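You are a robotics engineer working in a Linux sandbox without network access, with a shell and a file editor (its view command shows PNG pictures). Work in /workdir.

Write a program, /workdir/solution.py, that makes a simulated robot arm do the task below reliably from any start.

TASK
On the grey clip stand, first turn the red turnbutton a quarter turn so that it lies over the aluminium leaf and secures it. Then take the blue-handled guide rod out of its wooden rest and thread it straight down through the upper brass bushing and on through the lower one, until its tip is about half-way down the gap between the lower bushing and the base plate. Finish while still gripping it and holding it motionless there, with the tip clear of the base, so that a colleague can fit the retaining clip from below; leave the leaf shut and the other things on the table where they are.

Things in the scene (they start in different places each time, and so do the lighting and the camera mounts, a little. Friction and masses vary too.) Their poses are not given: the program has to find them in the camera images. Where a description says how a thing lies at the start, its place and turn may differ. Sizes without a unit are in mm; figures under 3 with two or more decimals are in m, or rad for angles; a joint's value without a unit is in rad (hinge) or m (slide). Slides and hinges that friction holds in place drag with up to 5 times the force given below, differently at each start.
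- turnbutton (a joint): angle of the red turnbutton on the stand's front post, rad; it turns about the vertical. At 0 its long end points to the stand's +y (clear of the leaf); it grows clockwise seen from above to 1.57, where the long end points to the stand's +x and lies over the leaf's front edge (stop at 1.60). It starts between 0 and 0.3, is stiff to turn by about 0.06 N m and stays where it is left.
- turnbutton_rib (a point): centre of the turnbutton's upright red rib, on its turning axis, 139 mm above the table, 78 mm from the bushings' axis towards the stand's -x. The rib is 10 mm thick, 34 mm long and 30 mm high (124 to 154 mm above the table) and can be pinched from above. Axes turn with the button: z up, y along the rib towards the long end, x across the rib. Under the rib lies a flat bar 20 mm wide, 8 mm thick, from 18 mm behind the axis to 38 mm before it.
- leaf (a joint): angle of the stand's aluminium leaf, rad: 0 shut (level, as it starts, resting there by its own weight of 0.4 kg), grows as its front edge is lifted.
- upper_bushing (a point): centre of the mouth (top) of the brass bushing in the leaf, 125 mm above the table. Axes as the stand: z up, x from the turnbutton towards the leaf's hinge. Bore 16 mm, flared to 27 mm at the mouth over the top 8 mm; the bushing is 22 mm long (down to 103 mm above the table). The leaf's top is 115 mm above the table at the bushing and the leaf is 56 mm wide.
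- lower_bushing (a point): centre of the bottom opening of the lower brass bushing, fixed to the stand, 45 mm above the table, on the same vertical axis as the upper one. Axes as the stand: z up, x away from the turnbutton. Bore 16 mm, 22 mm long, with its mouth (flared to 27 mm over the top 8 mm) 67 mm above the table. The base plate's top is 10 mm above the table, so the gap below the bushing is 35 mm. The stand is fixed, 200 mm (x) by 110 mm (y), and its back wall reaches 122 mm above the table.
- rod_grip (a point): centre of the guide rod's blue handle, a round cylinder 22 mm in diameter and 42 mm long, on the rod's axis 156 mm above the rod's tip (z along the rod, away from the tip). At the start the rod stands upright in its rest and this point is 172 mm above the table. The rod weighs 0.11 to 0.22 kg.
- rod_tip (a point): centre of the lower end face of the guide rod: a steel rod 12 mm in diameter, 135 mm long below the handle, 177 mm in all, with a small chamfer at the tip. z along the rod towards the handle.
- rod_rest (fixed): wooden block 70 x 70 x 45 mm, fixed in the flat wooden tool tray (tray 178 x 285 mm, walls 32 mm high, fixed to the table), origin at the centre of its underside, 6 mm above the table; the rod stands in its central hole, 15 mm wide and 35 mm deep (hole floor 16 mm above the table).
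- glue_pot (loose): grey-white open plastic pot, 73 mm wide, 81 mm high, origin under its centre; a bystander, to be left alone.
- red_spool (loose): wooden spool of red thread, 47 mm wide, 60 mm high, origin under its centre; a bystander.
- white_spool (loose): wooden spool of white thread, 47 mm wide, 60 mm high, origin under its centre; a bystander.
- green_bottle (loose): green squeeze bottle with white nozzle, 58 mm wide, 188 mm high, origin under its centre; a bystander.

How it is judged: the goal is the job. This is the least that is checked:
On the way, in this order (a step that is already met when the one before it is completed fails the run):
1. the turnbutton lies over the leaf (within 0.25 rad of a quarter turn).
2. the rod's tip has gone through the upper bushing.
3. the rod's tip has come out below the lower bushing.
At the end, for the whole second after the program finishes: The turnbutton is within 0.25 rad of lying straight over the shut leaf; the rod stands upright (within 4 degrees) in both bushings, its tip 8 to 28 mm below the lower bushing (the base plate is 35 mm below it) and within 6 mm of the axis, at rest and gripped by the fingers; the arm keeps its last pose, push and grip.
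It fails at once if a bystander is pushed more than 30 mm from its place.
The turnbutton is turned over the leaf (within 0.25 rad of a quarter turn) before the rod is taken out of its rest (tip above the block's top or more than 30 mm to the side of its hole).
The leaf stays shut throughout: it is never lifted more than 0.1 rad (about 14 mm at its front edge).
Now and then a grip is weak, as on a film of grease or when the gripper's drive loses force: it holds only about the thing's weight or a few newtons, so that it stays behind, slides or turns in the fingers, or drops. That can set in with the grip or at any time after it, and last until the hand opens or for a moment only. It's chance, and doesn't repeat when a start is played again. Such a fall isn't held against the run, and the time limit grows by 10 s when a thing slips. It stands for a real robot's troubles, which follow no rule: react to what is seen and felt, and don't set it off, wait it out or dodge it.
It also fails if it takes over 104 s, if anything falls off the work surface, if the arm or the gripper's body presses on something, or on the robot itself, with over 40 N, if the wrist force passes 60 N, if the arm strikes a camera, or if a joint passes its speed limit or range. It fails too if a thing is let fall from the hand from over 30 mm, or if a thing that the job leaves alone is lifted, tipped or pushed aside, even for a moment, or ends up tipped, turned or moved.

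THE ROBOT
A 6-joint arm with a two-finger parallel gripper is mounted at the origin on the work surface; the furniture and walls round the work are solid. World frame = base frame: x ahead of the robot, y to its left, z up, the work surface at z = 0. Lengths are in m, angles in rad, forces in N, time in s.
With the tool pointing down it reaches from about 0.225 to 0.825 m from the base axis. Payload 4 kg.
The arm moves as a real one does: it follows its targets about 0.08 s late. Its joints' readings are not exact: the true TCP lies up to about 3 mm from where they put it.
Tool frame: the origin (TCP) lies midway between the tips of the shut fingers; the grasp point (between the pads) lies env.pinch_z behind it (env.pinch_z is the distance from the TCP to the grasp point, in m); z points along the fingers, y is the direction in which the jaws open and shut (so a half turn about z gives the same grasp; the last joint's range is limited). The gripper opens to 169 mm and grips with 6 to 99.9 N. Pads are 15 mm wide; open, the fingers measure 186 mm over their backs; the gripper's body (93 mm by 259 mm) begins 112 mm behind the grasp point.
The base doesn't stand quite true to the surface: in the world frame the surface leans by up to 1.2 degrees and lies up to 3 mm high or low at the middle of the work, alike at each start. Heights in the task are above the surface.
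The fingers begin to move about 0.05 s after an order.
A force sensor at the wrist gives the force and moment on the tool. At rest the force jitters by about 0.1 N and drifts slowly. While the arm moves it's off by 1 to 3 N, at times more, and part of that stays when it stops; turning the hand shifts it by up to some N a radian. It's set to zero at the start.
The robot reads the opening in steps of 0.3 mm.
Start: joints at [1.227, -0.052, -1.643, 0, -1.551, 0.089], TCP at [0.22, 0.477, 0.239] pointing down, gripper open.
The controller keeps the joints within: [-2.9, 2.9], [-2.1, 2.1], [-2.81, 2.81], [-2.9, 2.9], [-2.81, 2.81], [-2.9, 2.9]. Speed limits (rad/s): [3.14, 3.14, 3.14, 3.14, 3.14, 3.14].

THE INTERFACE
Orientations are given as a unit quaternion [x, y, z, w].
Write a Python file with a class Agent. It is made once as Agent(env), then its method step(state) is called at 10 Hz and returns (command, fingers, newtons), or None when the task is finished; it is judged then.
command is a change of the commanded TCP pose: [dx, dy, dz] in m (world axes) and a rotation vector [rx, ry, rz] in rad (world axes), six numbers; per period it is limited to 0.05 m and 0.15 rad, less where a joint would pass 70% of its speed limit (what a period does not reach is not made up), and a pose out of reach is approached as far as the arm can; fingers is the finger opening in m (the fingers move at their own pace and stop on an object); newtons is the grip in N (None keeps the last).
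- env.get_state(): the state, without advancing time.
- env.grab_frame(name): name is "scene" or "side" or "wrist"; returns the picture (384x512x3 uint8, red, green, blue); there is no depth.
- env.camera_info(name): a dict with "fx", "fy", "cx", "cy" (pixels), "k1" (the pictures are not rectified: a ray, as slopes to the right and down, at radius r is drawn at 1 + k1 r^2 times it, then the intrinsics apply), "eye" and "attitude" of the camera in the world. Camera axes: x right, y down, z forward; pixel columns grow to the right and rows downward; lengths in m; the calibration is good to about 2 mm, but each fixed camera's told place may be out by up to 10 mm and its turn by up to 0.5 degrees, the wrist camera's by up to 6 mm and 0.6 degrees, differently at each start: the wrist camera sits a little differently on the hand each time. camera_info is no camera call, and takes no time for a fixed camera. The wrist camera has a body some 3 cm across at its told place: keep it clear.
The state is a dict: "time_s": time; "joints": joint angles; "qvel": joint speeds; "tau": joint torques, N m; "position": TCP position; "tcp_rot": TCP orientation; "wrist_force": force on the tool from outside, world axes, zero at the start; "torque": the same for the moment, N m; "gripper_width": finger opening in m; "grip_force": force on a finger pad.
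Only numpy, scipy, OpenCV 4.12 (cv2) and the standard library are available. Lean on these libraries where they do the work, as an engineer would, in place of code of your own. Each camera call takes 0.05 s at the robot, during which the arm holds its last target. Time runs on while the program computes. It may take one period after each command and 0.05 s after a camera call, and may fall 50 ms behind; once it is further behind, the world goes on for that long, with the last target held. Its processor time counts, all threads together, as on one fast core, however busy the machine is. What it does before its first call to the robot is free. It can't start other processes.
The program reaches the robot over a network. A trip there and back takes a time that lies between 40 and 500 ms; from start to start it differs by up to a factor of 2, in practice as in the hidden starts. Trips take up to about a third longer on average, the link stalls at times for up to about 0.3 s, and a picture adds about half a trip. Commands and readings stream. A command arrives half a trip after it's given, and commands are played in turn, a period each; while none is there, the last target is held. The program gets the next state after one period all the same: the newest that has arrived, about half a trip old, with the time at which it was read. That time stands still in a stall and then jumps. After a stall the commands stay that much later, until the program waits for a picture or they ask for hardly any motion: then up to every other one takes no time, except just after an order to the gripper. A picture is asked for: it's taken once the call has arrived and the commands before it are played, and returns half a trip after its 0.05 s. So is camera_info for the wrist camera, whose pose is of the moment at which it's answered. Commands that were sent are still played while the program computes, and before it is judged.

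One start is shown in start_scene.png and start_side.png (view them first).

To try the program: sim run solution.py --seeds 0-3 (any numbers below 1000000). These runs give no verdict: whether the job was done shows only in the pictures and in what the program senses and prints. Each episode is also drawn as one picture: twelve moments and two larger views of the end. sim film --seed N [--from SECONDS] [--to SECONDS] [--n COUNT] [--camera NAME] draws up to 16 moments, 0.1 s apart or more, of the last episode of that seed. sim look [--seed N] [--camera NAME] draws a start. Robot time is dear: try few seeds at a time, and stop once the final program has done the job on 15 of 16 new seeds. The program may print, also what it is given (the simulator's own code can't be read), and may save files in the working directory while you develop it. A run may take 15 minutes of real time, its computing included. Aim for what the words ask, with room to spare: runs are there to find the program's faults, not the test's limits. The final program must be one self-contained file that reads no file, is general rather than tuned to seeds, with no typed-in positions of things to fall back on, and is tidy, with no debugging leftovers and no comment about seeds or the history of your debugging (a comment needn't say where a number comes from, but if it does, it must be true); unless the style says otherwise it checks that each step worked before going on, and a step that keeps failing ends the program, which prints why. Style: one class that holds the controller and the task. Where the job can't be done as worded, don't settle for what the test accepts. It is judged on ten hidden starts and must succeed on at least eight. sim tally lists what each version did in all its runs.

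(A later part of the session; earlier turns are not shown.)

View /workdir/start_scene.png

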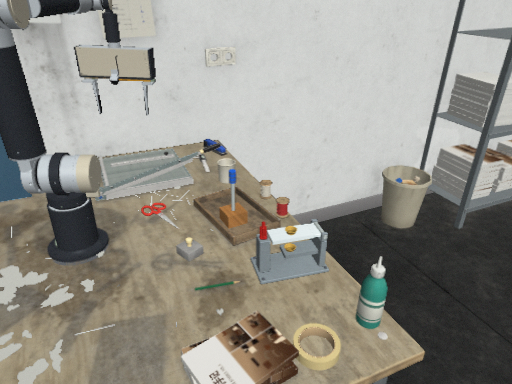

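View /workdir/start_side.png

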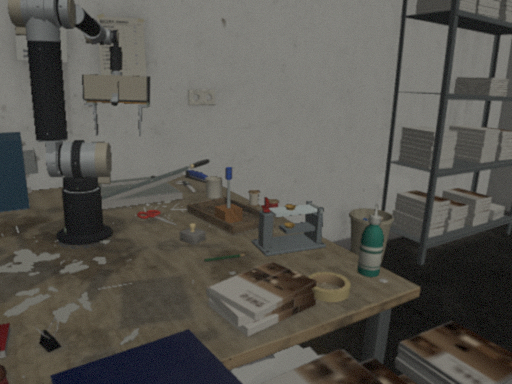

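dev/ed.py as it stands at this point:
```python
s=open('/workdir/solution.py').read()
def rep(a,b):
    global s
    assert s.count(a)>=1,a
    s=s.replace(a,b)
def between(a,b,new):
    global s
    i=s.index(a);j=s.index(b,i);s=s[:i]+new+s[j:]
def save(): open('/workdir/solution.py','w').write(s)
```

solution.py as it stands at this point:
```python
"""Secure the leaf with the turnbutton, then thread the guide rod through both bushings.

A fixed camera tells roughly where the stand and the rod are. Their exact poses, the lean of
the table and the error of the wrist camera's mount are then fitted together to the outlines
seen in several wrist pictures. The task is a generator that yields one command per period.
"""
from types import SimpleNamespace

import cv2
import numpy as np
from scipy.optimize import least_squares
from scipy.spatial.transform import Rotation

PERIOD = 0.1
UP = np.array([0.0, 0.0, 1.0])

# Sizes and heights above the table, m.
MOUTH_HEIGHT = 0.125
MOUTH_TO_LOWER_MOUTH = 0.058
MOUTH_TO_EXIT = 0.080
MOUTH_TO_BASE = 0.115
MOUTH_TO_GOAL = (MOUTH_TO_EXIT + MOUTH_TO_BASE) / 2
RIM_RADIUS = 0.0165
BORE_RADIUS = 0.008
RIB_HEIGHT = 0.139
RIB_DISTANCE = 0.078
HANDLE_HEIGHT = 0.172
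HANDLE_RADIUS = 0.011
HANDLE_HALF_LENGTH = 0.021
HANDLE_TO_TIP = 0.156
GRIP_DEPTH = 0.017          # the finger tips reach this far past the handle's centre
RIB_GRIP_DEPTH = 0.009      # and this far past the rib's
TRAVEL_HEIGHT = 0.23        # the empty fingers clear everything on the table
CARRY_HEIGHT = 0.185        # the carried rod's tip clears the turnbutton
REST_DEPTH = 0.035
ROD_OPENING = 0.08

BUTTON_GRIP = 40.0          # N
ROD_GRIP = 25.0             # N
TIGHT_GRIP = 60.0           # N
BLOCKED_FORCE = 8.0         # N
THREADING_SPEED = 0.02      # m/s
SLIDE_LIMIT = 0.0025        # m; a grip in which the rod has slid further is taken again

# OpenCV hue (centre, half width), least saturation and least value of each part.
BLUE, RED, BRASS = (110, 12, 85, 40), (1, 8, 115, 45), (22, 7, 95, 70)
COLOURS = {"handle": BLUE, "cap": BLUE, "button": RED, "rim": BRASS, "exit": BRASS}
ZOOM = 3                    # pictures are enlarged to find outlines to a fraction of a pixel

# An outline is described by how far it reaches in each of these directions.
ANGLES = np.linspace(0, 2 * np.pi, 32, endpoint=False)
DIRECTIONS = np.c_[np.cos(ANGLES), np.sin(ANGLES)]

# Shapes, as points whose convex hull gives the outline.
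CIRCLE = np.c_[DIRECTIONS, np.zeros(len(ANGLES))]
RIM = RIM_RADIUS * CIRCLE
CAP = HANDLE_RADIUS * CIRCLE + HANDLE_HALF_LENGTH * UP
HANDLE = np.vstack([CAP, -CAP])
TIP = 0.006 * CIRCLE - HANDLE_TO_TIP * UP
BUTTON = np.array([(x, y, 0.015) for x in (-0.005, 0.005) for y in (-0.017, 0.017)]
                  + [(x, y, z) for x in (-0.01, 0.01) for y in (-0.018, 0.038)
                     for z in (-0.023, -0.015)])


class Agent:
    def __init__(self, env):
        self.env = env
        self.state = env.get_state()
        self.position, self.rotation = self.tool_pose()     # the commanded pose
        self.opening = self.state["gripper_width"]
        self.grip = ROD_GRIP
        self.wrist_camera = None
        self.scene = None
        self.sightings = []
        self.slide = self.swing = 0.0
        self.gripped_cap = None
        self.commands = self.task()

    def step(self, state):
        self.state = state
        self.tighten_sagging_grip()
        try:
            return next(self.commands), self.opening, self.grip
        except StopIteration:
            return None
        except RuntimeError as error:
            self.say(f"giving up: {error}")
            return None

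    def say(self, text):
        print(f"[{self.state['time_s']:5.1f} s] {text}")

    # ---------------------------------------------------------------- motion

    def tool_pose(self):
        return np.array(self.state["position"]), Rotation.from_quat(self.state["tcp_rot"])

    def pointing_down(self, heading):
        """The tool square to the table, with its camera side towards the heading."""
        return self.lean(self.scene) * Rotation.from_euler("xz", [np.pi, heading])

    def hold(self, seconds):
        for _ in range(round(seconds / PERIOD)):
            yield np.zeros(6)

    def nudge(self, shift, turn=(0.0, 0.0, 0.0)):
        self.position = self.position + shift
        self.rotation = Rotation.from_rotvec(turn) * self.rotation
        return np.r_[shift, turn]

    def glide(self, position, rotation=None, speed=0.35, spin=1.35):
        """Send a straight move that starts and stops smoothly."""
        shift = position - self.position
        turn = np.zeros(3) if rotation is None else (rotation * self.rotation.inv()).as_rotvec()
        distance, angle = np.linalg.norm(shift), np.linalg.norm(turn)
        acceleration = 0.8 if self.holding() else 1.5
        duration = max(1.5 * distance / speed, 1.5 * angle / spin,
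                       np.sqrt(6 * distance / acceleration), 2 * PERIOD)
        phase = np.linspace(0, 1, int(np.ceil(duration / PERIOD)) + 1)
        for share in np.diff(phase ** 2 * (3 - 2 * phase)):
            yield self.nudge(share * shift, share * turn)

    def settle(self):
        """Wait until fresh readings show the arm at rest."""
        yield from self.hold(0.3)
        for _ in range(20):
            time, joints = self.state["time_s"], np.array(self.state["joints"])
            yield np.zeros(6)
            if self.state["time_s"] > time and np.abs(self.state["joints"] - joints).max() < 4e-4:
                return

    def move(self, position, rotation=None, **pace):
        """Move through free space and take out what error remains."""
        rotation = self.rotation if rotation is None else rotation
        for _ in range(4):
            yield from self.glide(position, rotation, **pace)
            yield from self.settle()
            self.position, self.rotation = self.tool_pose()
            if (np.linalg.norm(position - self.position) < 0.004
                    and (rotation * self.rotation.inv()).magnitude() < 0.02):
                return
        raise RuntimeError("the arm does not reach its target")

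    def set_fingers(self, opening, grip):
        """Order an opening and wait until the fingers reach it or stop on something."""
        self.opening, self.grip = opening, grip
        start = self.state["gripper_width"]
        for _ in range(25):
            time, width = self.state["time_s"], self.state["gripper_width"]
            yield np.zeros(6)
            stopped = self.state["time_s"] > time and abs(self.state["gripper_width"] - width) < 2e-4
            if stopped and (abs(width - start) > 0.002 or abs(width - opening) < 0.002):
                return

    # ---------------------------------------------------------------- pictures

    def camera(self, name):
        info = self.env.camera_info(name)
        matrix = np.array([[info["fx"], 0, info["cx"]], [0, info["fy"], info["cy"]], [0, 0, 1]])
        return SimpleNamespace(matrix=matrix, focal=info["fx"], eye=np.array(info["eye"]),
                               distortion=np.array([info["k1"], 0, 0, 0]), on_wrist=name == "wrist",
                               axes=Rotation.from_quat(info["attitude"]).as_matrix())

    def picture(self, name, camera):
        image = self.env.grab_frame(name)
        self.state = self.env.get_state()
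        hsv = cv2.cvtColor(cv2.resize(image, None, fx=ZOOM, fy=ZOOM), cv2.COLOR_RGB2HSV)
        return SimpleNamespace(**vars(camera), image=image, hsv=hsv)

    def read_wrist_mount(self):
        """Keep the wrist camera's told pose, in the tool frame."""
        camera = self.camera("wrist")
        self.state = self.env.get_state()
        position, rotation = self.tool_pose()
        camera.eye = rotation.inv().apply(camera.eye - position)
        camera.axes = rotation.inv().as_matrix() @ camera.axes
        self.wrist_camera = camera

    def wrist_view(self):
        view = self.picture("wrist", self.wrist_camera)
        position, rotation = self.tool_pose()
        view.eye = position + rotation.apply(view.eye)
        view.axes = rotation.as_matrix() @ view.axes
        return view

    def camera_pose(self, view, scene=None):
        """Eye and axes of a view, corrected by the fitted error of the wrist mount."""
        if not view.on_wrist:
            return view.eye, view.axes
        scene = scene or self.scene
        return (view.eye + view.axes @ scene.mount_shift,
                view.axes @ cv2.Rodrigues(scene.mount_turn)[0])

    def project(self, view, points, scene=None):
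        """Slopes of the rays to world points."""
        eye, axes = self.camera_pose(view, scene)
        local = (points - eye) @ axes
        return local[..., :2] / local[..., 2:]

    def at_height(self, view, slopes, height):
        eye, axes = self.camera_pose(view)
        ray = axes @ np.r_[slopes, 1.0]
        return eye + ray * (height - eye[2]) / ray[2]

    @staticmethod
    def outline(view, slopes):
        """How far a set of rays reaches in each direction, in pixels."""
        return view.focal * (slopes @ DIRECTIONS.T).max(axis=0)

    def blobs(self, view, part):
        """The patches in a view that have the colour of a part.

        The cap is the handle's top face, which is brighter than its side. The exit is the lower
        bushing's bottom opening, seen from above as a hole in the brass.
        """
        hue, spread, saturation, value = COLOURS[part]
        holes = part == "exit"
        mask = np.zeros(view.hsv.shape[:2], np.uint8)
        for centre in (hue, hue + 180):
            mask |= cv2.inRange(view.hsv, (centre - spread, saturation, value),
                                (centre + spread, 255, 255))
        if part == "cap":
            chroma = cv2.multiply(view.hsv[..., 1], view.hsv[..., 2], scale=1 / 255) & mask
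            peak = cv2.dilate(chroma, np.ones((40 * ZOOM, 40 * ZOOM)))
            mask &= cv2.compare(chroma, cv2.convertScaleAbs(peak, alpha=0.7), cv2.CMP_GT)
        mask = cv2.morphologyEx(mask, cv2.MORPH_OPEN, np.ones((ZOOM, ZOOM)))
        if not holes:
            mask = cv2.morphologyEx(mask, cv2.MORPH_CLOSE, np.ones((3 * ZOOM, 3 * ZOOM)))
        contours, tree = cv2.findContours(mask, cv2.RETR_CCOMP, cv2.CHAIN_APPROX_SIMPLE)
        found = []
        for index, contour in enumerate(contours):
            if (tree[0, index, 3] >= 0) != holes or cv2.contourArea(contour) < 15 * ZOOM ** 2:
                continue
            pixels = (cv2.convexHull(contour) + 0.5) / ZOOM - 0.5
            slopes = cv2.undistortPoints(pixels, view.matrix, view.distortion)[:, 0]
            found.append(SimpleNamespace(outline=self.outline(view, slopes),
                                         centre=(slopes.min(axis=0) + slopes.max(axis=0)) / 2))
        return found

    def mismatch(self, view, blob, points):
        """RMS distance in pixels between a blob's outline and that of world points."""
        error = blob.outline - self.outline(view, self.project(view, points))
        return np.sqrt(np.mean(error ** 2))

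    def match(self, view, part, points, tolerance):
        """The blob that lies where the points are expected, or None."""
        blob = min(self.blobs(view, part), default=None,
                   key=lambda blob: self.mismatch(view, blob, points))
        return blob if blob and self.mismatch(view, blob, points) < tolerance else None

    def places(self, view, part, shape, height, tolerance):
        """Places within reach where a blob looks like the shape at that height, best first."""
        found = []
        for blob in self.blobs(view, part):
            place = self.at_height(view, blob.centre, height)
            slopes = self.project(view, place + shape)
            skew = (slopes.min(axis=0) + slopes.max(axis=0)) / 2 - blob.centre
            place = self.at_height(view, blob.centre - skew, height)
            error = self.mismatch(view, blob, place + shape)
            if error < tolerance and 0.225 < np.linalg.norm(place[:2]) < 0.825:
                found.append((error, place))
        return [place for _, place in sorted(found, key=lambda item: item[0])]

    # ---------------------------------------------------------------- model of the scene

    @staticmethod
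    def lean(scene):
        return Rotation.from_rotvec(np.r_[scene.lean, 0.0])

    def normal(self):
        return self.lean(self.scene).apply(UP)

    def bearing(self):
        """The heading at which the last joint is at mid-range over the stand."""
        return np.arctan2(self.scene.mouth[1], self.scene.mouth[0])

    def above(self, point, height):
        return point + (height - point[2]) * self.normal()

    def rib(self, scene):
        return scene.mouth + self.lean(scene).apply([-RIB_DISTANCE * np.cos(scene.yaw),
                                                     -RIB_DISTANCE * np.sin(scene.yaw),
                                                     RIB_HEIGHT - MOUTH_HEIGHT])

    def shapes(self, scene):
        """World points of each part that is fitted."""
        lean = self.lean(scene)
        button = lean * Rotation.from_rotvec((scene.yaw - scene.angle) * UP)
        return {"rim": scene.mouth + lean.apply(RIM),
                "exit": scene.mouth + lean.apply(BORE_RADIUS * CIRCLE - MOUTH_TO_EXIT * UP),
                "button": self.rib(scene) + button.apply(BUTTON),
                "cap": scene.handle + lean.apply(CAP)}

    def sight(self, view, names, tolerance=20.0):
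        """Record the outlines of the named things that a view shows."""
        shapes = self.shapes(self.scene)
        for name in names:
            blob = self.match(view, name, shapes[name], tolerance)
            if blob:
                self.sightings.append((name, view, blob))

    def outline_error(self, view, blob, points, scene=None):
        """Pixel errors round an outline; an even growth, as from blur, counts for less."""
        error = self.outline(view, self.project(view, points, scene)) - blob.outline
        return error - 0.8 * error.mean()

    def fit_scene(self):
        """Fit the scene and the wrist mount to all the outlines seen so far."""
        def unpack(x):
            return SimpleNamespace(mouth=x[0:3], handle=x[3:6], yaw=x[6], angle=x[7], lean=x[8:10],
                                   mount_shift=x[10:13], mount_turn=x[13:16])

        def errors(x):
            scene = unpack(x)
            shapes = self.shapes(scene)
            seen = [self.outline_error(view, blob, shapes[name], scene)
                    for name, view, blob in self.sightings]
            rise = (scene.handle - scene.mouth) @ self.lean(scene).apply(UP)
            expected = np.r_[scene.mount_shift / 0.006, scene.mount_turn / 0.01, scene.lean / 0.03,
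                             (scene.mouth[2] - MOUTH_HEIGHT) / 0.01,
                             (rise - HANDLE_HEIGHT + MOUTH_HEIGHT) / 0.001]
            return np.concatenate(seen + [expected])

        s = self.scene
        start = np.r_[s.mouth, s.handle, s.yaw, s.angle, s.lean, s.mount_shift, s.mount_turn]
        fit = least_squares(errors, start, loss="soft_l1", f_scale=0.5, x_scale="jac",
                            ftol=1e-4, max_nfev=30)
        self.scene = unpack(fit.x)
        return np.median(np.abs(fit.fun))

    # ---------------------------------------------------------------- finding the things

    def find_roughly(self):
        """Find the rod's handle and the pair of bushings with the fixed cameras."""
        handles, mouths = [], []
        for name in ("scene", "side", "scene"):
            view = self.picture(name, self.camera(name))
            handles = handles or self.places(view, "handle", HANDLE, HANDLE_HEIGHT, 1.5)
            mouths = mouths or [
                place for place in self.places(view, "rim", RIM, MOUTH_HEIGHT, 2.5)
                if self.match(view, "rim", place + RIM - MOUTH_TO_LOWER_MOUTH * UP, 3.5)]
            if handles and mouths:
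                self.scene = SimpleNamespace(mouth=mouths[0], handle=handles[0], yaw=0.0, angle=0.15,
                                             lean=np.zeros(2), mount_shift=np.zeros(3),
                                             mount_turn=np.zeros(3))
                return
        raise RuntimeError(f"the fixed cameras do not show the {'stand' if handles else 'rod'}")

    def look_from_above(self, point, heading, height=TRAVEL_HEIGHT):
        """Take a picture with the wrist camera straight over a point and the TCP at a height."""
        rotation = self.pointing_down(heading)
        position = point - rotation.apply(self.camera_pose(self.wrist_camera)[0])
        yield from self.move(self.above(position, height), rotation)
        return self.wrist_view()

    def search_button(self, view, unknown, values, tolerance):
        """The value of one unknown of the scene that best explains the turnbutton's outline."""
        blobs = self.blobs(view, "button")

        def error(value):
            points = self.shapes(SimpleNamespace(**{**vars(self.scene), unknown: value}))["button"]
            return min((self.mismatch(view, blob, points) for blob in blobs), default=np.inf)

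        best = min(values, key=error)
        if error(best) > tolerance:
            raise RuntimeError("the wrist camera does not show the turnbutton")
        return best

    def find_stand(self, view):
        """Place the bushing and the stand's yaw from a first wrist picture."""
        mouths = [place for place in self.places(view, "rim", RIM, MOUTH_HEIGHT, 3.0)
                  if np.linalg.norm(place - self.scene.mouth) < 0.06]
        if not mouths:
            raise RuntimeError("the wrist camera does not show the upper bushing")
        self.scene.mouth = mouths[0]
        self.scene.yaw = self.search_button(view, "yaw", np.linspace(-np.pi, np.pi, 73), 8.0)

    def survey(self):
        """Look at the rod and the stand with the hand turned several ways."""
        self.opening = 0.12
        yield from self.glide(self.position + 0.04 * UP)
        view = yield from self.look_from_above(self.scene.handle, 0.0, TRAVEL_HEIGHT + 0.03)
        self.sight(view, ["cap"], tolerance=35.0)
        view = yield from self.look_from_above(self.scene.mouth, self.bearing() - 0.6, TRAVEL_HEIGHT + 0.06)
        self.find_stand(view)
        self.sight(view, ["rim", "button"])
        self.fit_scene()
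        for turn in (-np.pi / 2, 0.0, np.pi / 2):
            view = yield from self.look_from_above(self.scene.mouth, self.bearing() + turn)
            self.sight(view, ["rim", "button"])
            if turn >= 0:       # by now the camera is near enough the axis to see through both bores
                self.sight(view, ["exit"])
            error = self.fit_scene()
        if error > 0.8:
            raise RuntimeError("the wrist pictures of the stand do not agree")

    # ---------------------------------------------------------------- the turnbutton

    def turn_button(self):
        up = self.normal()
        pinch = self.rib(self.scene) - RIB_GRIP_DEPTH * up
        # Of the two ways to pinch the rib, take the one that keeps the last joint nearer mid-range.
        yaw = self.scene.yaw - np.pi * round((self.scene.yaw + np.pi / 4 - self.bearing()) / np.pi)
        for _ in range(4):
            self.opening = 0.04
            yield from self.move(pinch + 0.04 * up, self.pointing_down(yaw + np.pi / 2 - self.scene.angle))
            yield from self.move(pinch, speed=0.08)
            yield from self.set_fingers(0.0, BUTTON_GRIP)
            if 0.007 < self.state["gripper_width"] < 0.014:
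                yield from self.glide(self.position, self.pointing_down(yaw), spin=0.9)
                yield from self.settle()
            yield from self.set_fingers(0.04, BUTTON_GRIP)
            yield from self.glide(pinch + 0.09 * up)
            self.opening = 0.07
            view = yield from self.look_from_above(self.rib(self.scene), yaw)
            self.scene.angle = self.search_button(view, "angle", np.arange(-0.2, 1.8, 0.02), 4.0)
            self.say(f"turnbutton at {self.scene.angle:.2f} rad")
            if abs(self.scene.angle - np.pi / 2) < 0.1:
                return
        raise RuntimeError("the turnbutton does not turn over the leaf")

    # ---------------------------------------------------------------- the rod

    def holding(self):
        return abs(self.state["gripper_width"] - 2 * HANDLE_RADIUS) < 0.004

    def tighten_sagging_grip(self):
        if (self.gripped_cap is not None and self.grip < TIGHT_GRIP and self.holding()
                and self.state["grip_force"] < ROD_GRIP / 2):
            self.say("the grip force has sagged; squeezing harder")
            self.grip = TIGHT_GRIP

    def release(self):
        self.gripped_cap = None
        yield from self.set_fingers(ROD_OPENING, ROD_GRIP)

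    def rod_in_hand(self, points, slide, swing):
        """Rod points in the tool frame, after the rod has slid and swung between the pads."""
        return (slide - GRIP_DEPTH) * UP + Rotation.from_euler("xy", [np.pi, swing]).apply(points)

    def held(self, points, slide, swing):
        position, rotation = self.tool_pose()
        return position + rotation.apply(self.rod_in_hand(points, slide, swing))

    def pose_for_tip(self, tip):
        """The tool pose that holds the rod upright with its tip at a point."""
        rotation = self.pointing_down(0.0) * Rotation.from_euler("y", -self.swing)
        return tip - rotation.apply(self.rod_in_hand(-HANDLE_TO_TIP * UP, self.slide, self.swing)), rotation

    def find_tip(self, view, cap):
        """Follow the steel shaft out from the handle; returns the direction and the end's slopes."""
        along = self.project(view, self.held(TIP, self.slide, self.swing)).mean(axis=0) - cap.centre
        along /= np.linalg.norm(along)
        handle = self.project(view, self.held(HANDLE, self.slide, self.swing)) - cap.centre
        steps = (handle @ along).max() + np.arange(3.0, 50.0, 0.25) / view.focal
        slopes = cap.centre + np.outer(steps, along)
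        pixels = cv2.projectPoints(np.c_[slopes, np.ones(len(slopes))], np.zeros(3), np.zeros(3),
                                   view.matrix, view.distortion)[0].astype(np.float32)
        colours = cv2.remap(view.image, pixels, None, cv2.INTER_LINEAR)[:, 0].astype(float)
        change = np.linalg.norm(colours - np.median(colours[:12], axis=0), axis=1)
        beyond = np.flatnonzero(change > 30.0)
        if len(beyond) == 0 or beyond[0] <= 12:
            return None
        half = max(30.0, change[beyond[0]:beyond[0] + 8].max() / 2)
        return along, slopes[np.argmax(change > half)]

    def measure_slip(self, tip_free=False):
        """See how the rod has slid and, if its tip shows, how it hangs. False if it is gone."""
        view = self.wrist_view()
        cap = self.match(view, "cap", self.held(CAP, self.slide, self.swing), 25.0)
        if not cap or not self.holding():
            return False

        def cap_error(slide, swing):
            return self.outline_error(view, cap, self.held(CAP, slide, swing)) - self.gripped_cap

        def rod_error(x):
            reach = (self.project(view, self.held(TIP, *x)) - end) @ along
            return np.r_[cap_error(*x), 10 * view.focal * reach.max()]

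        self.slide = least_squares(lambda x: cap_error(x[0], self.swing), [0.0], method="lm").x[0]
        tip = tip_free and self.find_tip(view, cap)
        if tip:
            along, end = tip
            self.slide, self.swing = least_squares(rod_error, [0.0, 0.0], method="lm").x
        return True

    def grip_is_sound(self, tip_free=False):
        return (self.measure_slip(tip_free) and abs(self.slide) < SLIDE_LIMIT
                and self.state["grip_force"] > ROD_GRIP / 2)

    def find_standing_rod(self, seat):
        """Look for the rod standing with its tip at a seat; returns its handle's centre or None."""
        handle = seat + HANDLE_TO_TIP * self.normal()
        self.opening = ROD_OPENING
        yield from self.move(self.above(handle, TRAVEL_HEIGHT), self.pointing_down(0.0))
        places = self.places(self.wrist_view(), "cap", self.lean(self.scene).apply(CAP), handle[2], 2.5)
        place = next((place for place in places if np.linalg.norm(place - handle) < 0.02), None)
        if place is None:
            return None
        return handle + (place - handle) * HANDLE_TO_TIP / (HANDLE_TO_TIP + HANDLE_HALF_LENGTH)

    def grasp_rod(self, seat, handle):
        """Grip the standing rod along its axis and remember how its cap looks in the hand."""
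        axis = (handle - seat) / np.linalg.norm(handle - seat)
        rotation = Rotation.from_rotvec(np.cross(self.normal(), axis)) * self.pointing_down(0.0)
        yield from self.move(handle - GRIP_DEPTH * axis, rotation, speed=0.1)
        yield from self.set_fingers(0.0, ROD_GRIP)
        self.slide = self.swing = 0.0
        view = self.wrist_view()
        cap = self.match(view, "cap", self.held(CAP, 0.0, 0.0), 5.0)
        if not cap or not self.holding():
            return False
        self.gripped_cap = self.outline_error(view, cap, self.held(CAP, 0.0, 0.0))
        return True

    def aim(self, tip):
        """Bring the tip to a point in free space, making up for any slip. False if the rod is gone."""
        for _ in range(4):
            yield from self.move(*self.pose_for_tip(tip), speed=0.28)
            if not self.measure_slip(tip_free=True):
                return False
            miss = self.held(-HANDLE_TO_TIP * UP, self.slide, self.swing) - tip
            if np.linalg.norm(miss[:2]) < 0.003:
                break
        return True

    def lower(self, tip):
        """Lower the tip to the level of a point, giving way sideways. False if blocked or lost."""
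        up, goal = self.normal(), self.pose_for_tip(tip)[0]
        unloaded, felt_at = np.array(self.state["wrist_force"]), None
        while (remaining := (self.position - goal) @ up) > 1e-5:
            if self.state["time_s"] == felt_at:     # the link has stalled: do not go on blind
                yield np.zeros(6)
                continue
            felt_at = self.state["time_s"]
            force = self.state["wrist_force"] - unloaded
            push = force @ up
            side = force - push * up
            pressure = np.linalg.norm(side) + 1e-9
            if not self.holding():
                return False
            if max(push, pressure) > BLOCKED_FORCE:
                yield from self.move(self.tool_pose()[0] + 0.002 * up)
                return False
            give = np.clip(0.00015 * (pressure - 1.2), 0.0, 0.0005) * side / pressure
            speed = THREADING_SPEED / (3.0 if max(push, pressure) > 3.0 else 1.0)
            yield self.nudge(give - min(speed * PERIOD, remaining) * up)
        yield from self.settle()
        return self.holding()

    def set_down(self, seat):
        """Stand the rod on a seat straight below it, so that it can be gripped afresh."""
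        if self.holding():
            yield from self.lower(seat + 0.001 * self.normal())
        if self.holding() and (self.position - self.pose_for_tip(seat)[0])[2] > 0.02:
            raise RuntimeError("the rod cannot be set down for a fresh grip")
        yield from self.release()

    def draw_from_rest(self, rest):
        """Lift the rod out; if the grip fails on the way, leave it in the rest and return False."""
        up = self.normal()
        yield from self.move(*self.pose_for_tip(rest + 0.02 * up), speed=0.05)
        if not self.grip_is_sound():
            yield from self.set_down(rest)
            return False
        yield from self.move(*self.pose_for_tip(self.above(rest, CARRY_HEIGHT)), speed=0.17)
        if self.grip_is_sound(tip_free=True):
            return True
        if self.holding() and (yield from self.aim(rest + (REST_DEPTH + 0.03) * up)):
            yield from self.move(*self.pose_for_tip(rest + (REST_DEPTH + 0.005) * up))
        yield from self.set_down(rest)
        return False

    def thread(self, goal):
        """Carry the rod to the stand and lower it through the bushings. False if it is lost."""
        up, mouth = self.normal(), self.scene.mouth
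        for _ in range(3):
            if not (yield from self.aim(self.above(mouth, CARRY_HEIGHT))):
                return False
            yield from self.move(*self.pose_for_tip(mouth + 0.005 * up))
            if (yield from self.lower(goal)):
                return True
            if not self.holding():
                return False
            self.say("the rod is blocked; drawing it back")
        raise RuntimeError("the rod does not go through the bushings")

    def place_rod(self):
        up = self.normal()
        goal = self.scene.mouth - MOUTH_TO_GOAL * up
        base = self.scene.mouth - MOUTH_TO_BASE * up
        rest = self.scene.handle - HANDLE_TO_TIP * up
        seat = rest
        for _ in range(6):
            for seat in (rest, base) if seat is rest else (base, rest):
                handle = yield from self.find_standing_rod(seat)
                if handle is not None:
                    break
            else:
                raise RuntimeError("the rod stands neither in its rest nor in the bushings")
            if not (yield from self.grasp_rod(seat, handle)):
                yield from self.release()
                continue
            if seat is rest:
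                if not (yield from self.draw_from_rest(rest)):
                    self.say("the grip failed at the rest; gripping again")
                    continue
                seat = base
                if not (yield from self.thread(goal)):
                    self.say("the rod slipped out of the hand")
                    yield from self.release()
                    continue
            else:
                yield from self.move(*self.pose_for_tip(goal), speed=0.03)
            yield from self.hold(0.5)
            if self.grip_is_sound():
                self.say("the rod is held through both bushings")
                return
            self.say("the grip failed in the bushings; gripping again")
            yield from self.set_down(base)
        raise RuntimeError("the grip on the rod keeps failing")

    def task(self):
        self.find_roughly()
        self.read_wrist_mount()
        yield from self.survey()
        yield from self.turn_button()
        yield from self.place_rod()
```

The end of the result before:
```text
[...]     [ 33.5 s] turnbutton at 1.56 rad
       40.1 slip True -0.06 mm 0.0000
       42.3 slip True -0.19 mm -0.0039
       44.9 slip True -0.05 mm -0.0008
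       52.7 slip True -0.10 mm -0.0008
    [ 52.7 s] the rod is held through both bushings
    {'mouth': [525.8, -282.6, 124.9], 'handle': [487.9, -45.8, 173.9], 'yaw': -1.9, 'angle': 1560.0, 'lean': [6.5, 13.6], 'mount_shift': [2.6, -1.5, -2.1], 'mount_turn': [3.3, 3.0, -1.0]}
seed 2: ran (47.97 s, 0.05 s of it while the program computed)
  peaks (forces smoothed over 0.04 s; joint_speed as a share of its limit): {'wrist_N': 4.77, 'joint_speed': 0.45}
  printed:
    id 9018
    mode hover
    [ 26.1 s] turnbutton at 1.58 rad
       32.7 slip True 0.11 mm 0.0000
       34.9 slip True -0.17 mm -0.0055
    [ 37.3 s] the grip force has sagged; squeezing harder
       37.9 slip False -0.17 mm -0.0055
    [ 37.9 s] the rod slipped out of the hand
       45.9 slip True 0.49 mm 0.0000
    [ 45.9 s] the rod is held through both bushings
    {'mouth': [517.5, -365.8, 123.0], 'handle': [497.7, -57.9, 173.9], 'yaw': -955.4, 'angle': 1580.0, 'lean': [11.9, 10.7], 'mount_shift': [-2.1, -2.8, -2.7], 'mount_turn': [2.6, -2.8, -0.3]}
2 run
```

```bash
cd /workdir; PYTHONPATH=dev python3 - <<'E'
from ed import *
between("    def settle(","    def move(",'''    def is_at(self, position, rotation):
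        now, turn = self.tool_pose()
        return np.linalg.norm(position - now) < 0.004 and (rotation * turn.inv()).magnitude() < 0.02

    def settle(self):
        """Wait until fresh readings show the arm at rest at its target, or for two seconds."""
        yield from self.hold(0.3)
        for _ in range(17):
            time, joints = self.state["time_s"], np.array(self.state["joints"])
            yield np.zeros(6)
            if (self.state["time_s"] > time and np.abs(self.state["joints"] - joints).max() < 4e-4
                    and self.is_at(self.position, self.rotation)):
                return

''')
rep('''            if (np.linalg.norm(position - self.position) < 0.004
                    and (rotation * self.rotation.inv()).magnitude() < 0.02):
''','''            if self.is_at(position, rotation):
''')
rep('''            if not self.holding():
                return False
            self.say("the rod is blocked''','''            if not self.measure_slip():
                return False
            if (mouth - self.held_tip()) @ up > MOUTH_TO_GOAL:      # it slid and met the base plate
                return True
            self.say("the rod is blocked''')
rep('''            miss = self.held(-HANDLE_TO_TIP * UP, self.slide, self.swing) - tip
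            if np.linalg.norm(miss[:2]) < 0.003:''','''            if np.linalg.norm((self.held_tip() - tip)[:2]) < 0.003:''')
rep("    def pose_for_tip(",'''    def held_tip(self):
        return self.held(-HANDLE_TO_TIP * UP, self.slide, self.swing)

    def pose_for_tip(''')
rep('''            yield from self.hold(0.5)
            if self.grip_is_sound():
                self.say("the rod is held through both bushings")
''','''            if (yield from self.holds_still_at(goal)):
                depth = (self.scene.mouth - self.held_tip()) @ up - MOUTH_TO_EXIT
                self.say(f"holding the rod with its tip {1000 * depth:.1f} mm below the lower bushing")
''')
rep('''    def place_rod(self):
''','''    def holds_still_at(self, goal):
        """Check in two pictures that the tip is at the goal's level and the rod does not creep."""
        if not self.grip_is_sound():
            return False
        slide = self.slide
        yield from self.hold(0.3)
        return (self.grip_is_sound() and abs(self.slide - slide) < 0.0006
                and abs((self.held_tip() - goal)[2]) < 0.004)

    def place_rod(self):
        """Take the rod from wherever it stands, its rest or the bushings, to the goal."""
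''')
rep("clear everything on the table","clear the standing rod and the bottle")
rep('''        view = yield from self.look_from_above(self.scene.mouth, self.bearing() - 0.6, TRAVEL''','''        view = yield from self.look_from_above(self.scene.mouth, self.bearing() - 0.6,
                                               TRAVEL''')
rep("        self.gripped_cap = None\n        self.commands","        self.gripped_cap = None     # the cap's outline error when the rod was gripped\n        self.commands")
save()
E
sim run solution.py --seeds 100-103
```

```text
seed 100: ran (48.08 s, 0.06 s of it while the program computed)
  peaks (forces smoothed over 0.04 s; joint_speed as a share of its limit): {'wrist_N': 4.18, 'joint_speed': 0.45}
  printed:
    [ 26.4 s] turnbutton at 1.58 rad
    [ 46.7 s] holding the rod with its tip 17.8 mm below the lower bushing
seed 101: ran (50.08 s, 0.05 s of it while the program computed)
  peaks (forces smoothed over 0.04 s; joint_speed as a share of its limit): {'wrist_N': 6.41, 'joint_speed': 0.45}
  printed:
    [ 26.7 s] turnbutton at 1.56 rad
    [ 48.6 s] holding the rod with its tip 17.9 mm below the lower bushing
seed 102: ran (51.48 s, 0.05 s of it while the program computed)
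  peaks (forces smoothed over 0.04 s; joint_speed as a share of its limit): {'wrist_N': 2.85, 'joint_speed': 0.45}
  printed:
    [ 27.9 s] turnbutton at 1.56 rad
    [ 34.4 s] the grip force has sagged; squeezing harder
    [ 50.0 s] holding the rod with its tip 17.7 mm below the lower bushing
seed 103: ran (49.93 s, 0.2 s of it while the program computed)
  peaks (forces smoothed over 0.04 s; joint_speed as a share of its limit): {'wrist_N': 2.81, 'joint_speed': 0.45}
  printed:
    [ 27.6 s] turnbutton at 1.58 rad
    [ 48.5 s] holding the rod with its tip 17.8 mm below the lower bushing
seed 100 drawn, picture: /workdir/pics/film_22_100.png
seed 101 drawn, picture: /workdir/pics/film_22_101.png
seed 102 drawn, picture: /workdir/pics/film_22_102.png
seed 103 drawn, picture: /workdir/pics/film_22_103.png
4 run
```

View /workdir/pics/film_22_102.png

```bash
cd /workdir; sim run solution.py --seeds 104-109
```

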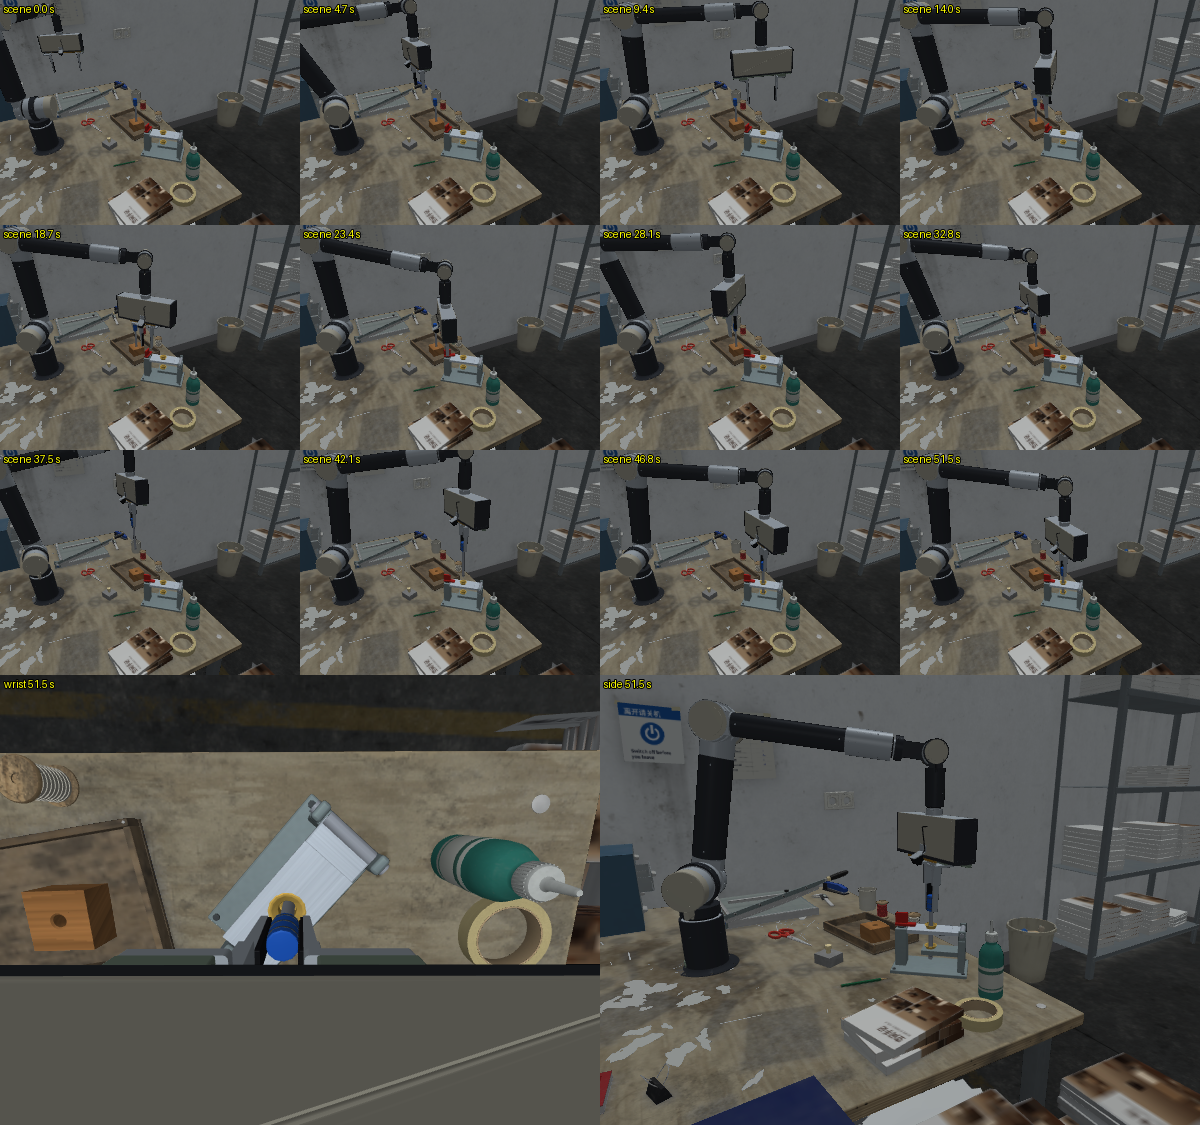

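```text
seed 104: ran (51.72 s, 0.05 s of it while the program computed)
  peaks (forces smoothed over 0.04 s; joint_speed as a share of its limit): {'wrist_N': 4.79, 'joint_speed': 0.45}
  printed:
    [ 28.1 s] turnbutton at 1.56 rad
    [ 50.2 s] holding the rod with its tip 17.8 mm below the lower bushing
seed 105: ran (48.25 s, 0.16 s of it while the program computed)
  peaks (forces smoothed over 0.04 s; joint_speed as a share of its limit): {'wrist_N': 3.96, 'joint_speed': 0.45}
  printed:
    [ 26.3 s] turnbutton at 1.58 rad
    [ 46.8 s] holding the rod with its tip 17.8 mm below the lower bushing
seed 106: ran (52.42 s, 0.05 s of it while the program computed)
  peaks (forces smoothed over 0.04 s; joint_speed as a share of its limit): {'wrist_N': 3.43, 'joint_speed': 0.44}
  printed:
    [ 28.3 s] turnbutton at 1.58 rad
    [ 50.9 s] holding the rod with its tip 17.5 mm below the lower bushing
seed 107: ran (46.54 s, 0.06 s of it while the program computed)
  peaks (forces smoothed over 0.04 s; joint_speed as a share of its limit): {'wrist_N': 5.31, 'joint_speed': 0.46}
  printed:
    [ 25.6 s] turnbutton at 1.56 rad
    [ 45.1 s] holding the rod with its tip 17.8 mm below the lower bushing
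seed 108: ran (53.73 s, 0.05 s of it while the program computed)
  peaks (forces smoothed over 0.04 s; joint_speed as a share of its limit): {'wrist_N': 3.28, 'joint_speed': 0.45}
  printed:
    [ 29.8 s] turnbutton at 1.56 rad
    [ 52.2 s] holding the rod with its tip 17.6 mm below the lower bushing
seed 109: ran (53.58 s, 0.12 s of it while the program computed)
  peaks (forces smoothed over 0.04 s; joint_speed as a share of its limit): {'wrist_N': 5.36, 'joint_speed': 0.44}
  printed:
    [ 29.1 s] turnbutton at 1.58 rad
    [ 52.1 s] holding the rod with its tip 17.7 mm below the lower bushing
seed 104 drawn, picture: /workdir/pics/film_28_104.png
seed 105 drawn, picture: /workdir/pics/film_28_105.png
seed 106 drawn, picture: /workdir/pics/film_28_106.png
seed 107 drawn, picture: /workdir/pics/film_28_107.png
seed 108 drawn, picture: /workdir/pics/film_28_108.png
seed 109 drawn, picture: /workdir/pics/film_28_109.png
6 run
```

```bash
cd /workdir; sim run solution.py --seeds 110-115 | grep -v drawn; python3 -c "
import cv2,glob,numpy as np
t=[]
for s in range(100,116):
  im=cv2.imread(glob.glob(f'pics/film_*_{s}.png')[0]);c=cv2.resize(im[865:1005,865:1015],None,fx=3.2,fy=3.2,interpolation=cv2.INTER_CUBIC)
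  c=cv2.convertScaleAbs(c,alpha=115/c.mean());t.append(cv2.putText(c,str(s),(5,22),0,.8,(0,255,255),2))
cv2.imwrite('dev/a.png',np.vstack([np.hstack(t[i:i+4]) for i in range(0,16,4)]))"; sim tally
```

View /workdir/dev/a.png

```text
seed 110: ran (48.98 s, 0.11 s of it while the program computed)
  peaks (forces smoothed over 0.04 s; joint_speed as a share of its limit): {'wrist_N': 3.85, 'joint_speed': 0.45}
  printed:
    [ 26.4 s] turnbutton at 1.56 rad
    [ 47.5 s] holding the rod with its tip 17.6 mm below the lower bushing
seed 111: ran (49.93 s, 0.15 s of it while the program computed)
  peaks (forces smoothed over 0.04 s; joint_speed as a share of its limit): {'wrist_N': 5.79, 'joint_speed': 0.45}
  printed:
    [ 27.2 s] turnbutton at 1.54 rad
    [ 48.5 s] holding the rod with its tip 17.5 mm below the lower bushing
seed 112: ran (47.04 s, 0.1 s of it while the program computed)
  peaks (forces smoothed over 0.04 s; joint_speed as a share of its limit): {'wrist_N': 6.06, 'joint_speed': 0.51}
  printed:
    [ 25.4 s] turnbutton at 1.56 rad
    [ 45.6 s] holding the rod with its tip 17.5 mm below the lower bushing
seed 113: ran (49.76 s, 0.15 s of it while the program computed)
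  peaks (forces smoothed over 0.04 s; joint_speed as a share of its limit): {'wrist_N': 4.86, 'joint_speed': 0.45}
  printed:
    [ 26.9 s] turnbutton at 1.58 rad
    [ 48.3 s] holding the rod with its tip 17.8 mm below the lower bushing
seed 114: ran (49.06 s, 0.05 s of it while the program computed)
  peaks (forces smoothed over 0.04 s; joint_speed as a share of its limit): {'wrist_N': 3.21, 'joint_speed': 0.45}
  printed:
    [ 26.5 s] turnbutton at 1.58 rad
    [ 47.6 s] holding the rod with its tip 17.8 mm below the lower bushing
seed 115: ran (63.83 s, 0.11 s of it while the program computed)
  peaks (forces smoothed over 0.04 s; joint_speed as a share of its limit): {'wrist_N': 2.56, 'joint_speed': 0.45}
  printed:
    [ 29.6 s] turnbutton at 1.58 rad
    [ 36.3 s] the grip force has sagged; squeezing harder
    [ 39.7 s] the grip failed at the rest; gripping again
    [ 62.3 s] holding the rod with its tip 17.7 mm below the lower bushing
6 run
version 1, dev/p0.py: 2 runs, on seeds 0-1; peak wrist force 0 N, highest fall 0 mm, largest shift of a thing to be left alone 0 mm
version 2, dev/p1.py: 2 runs, on seeds 0-1; peak wrist force 6 N, highest fall 0 mm, largest shift of a thing to be left alone 0 mm
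version 3, dev/t.py: 3 runs, on seeds 0-2; peak wrist force 6 N, highest fall 0 mm, largest shift of a thing to be left alone 0 mm
version 4, dev/t.py: 4 runs, on seeds 3-6; peak wrist force 6 N, highest fall 0 mm, largest shift of a thing to be left alone 0 mm
version 5, dev/t.py: 5 runs, on seeds 0-4; peak wrist force 30 N, highest fall 1153 mm, largest shift of a thing to be left alone 0 mm
version 6, dev/t.py: 2 runs, on seeds 1-2; peak wrist force 6 N, highest fall 139 mm, largest shift of a thing to be left alone 0 mm
version 7, solution.py as it stands: 16 runs, on seeds 100-115; peak wrist force 6 N, highest fall 0 mm, largest shift of a thing to be left alone 0 mm
```

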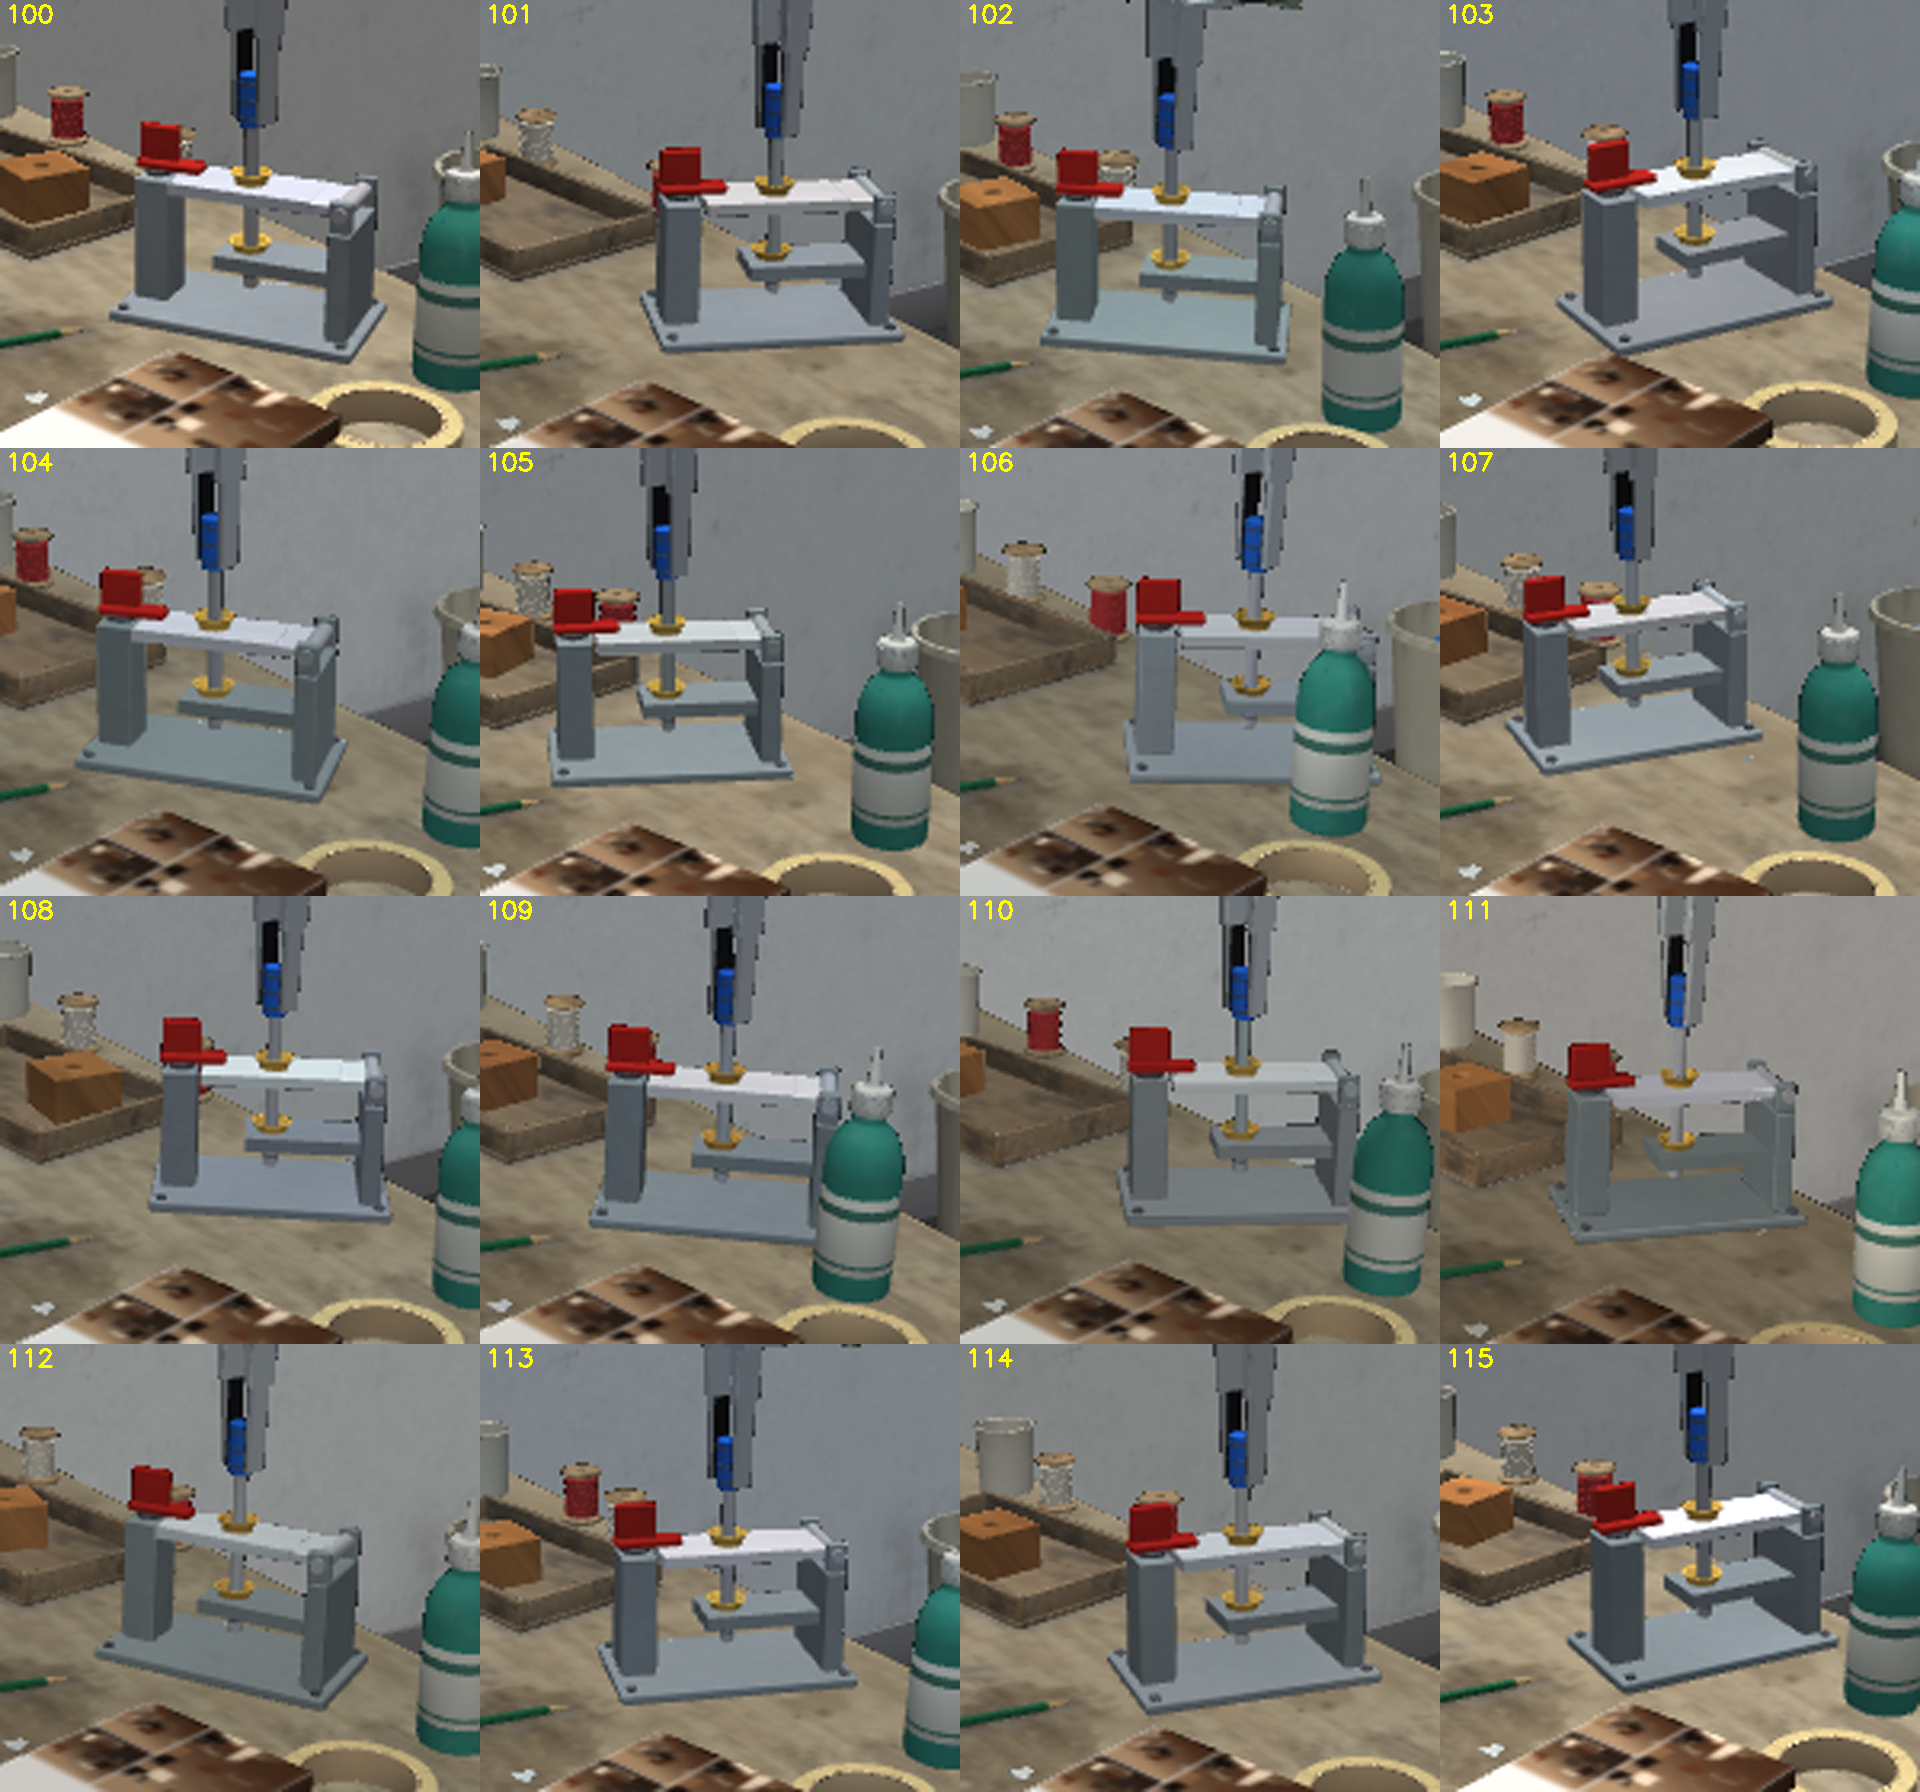

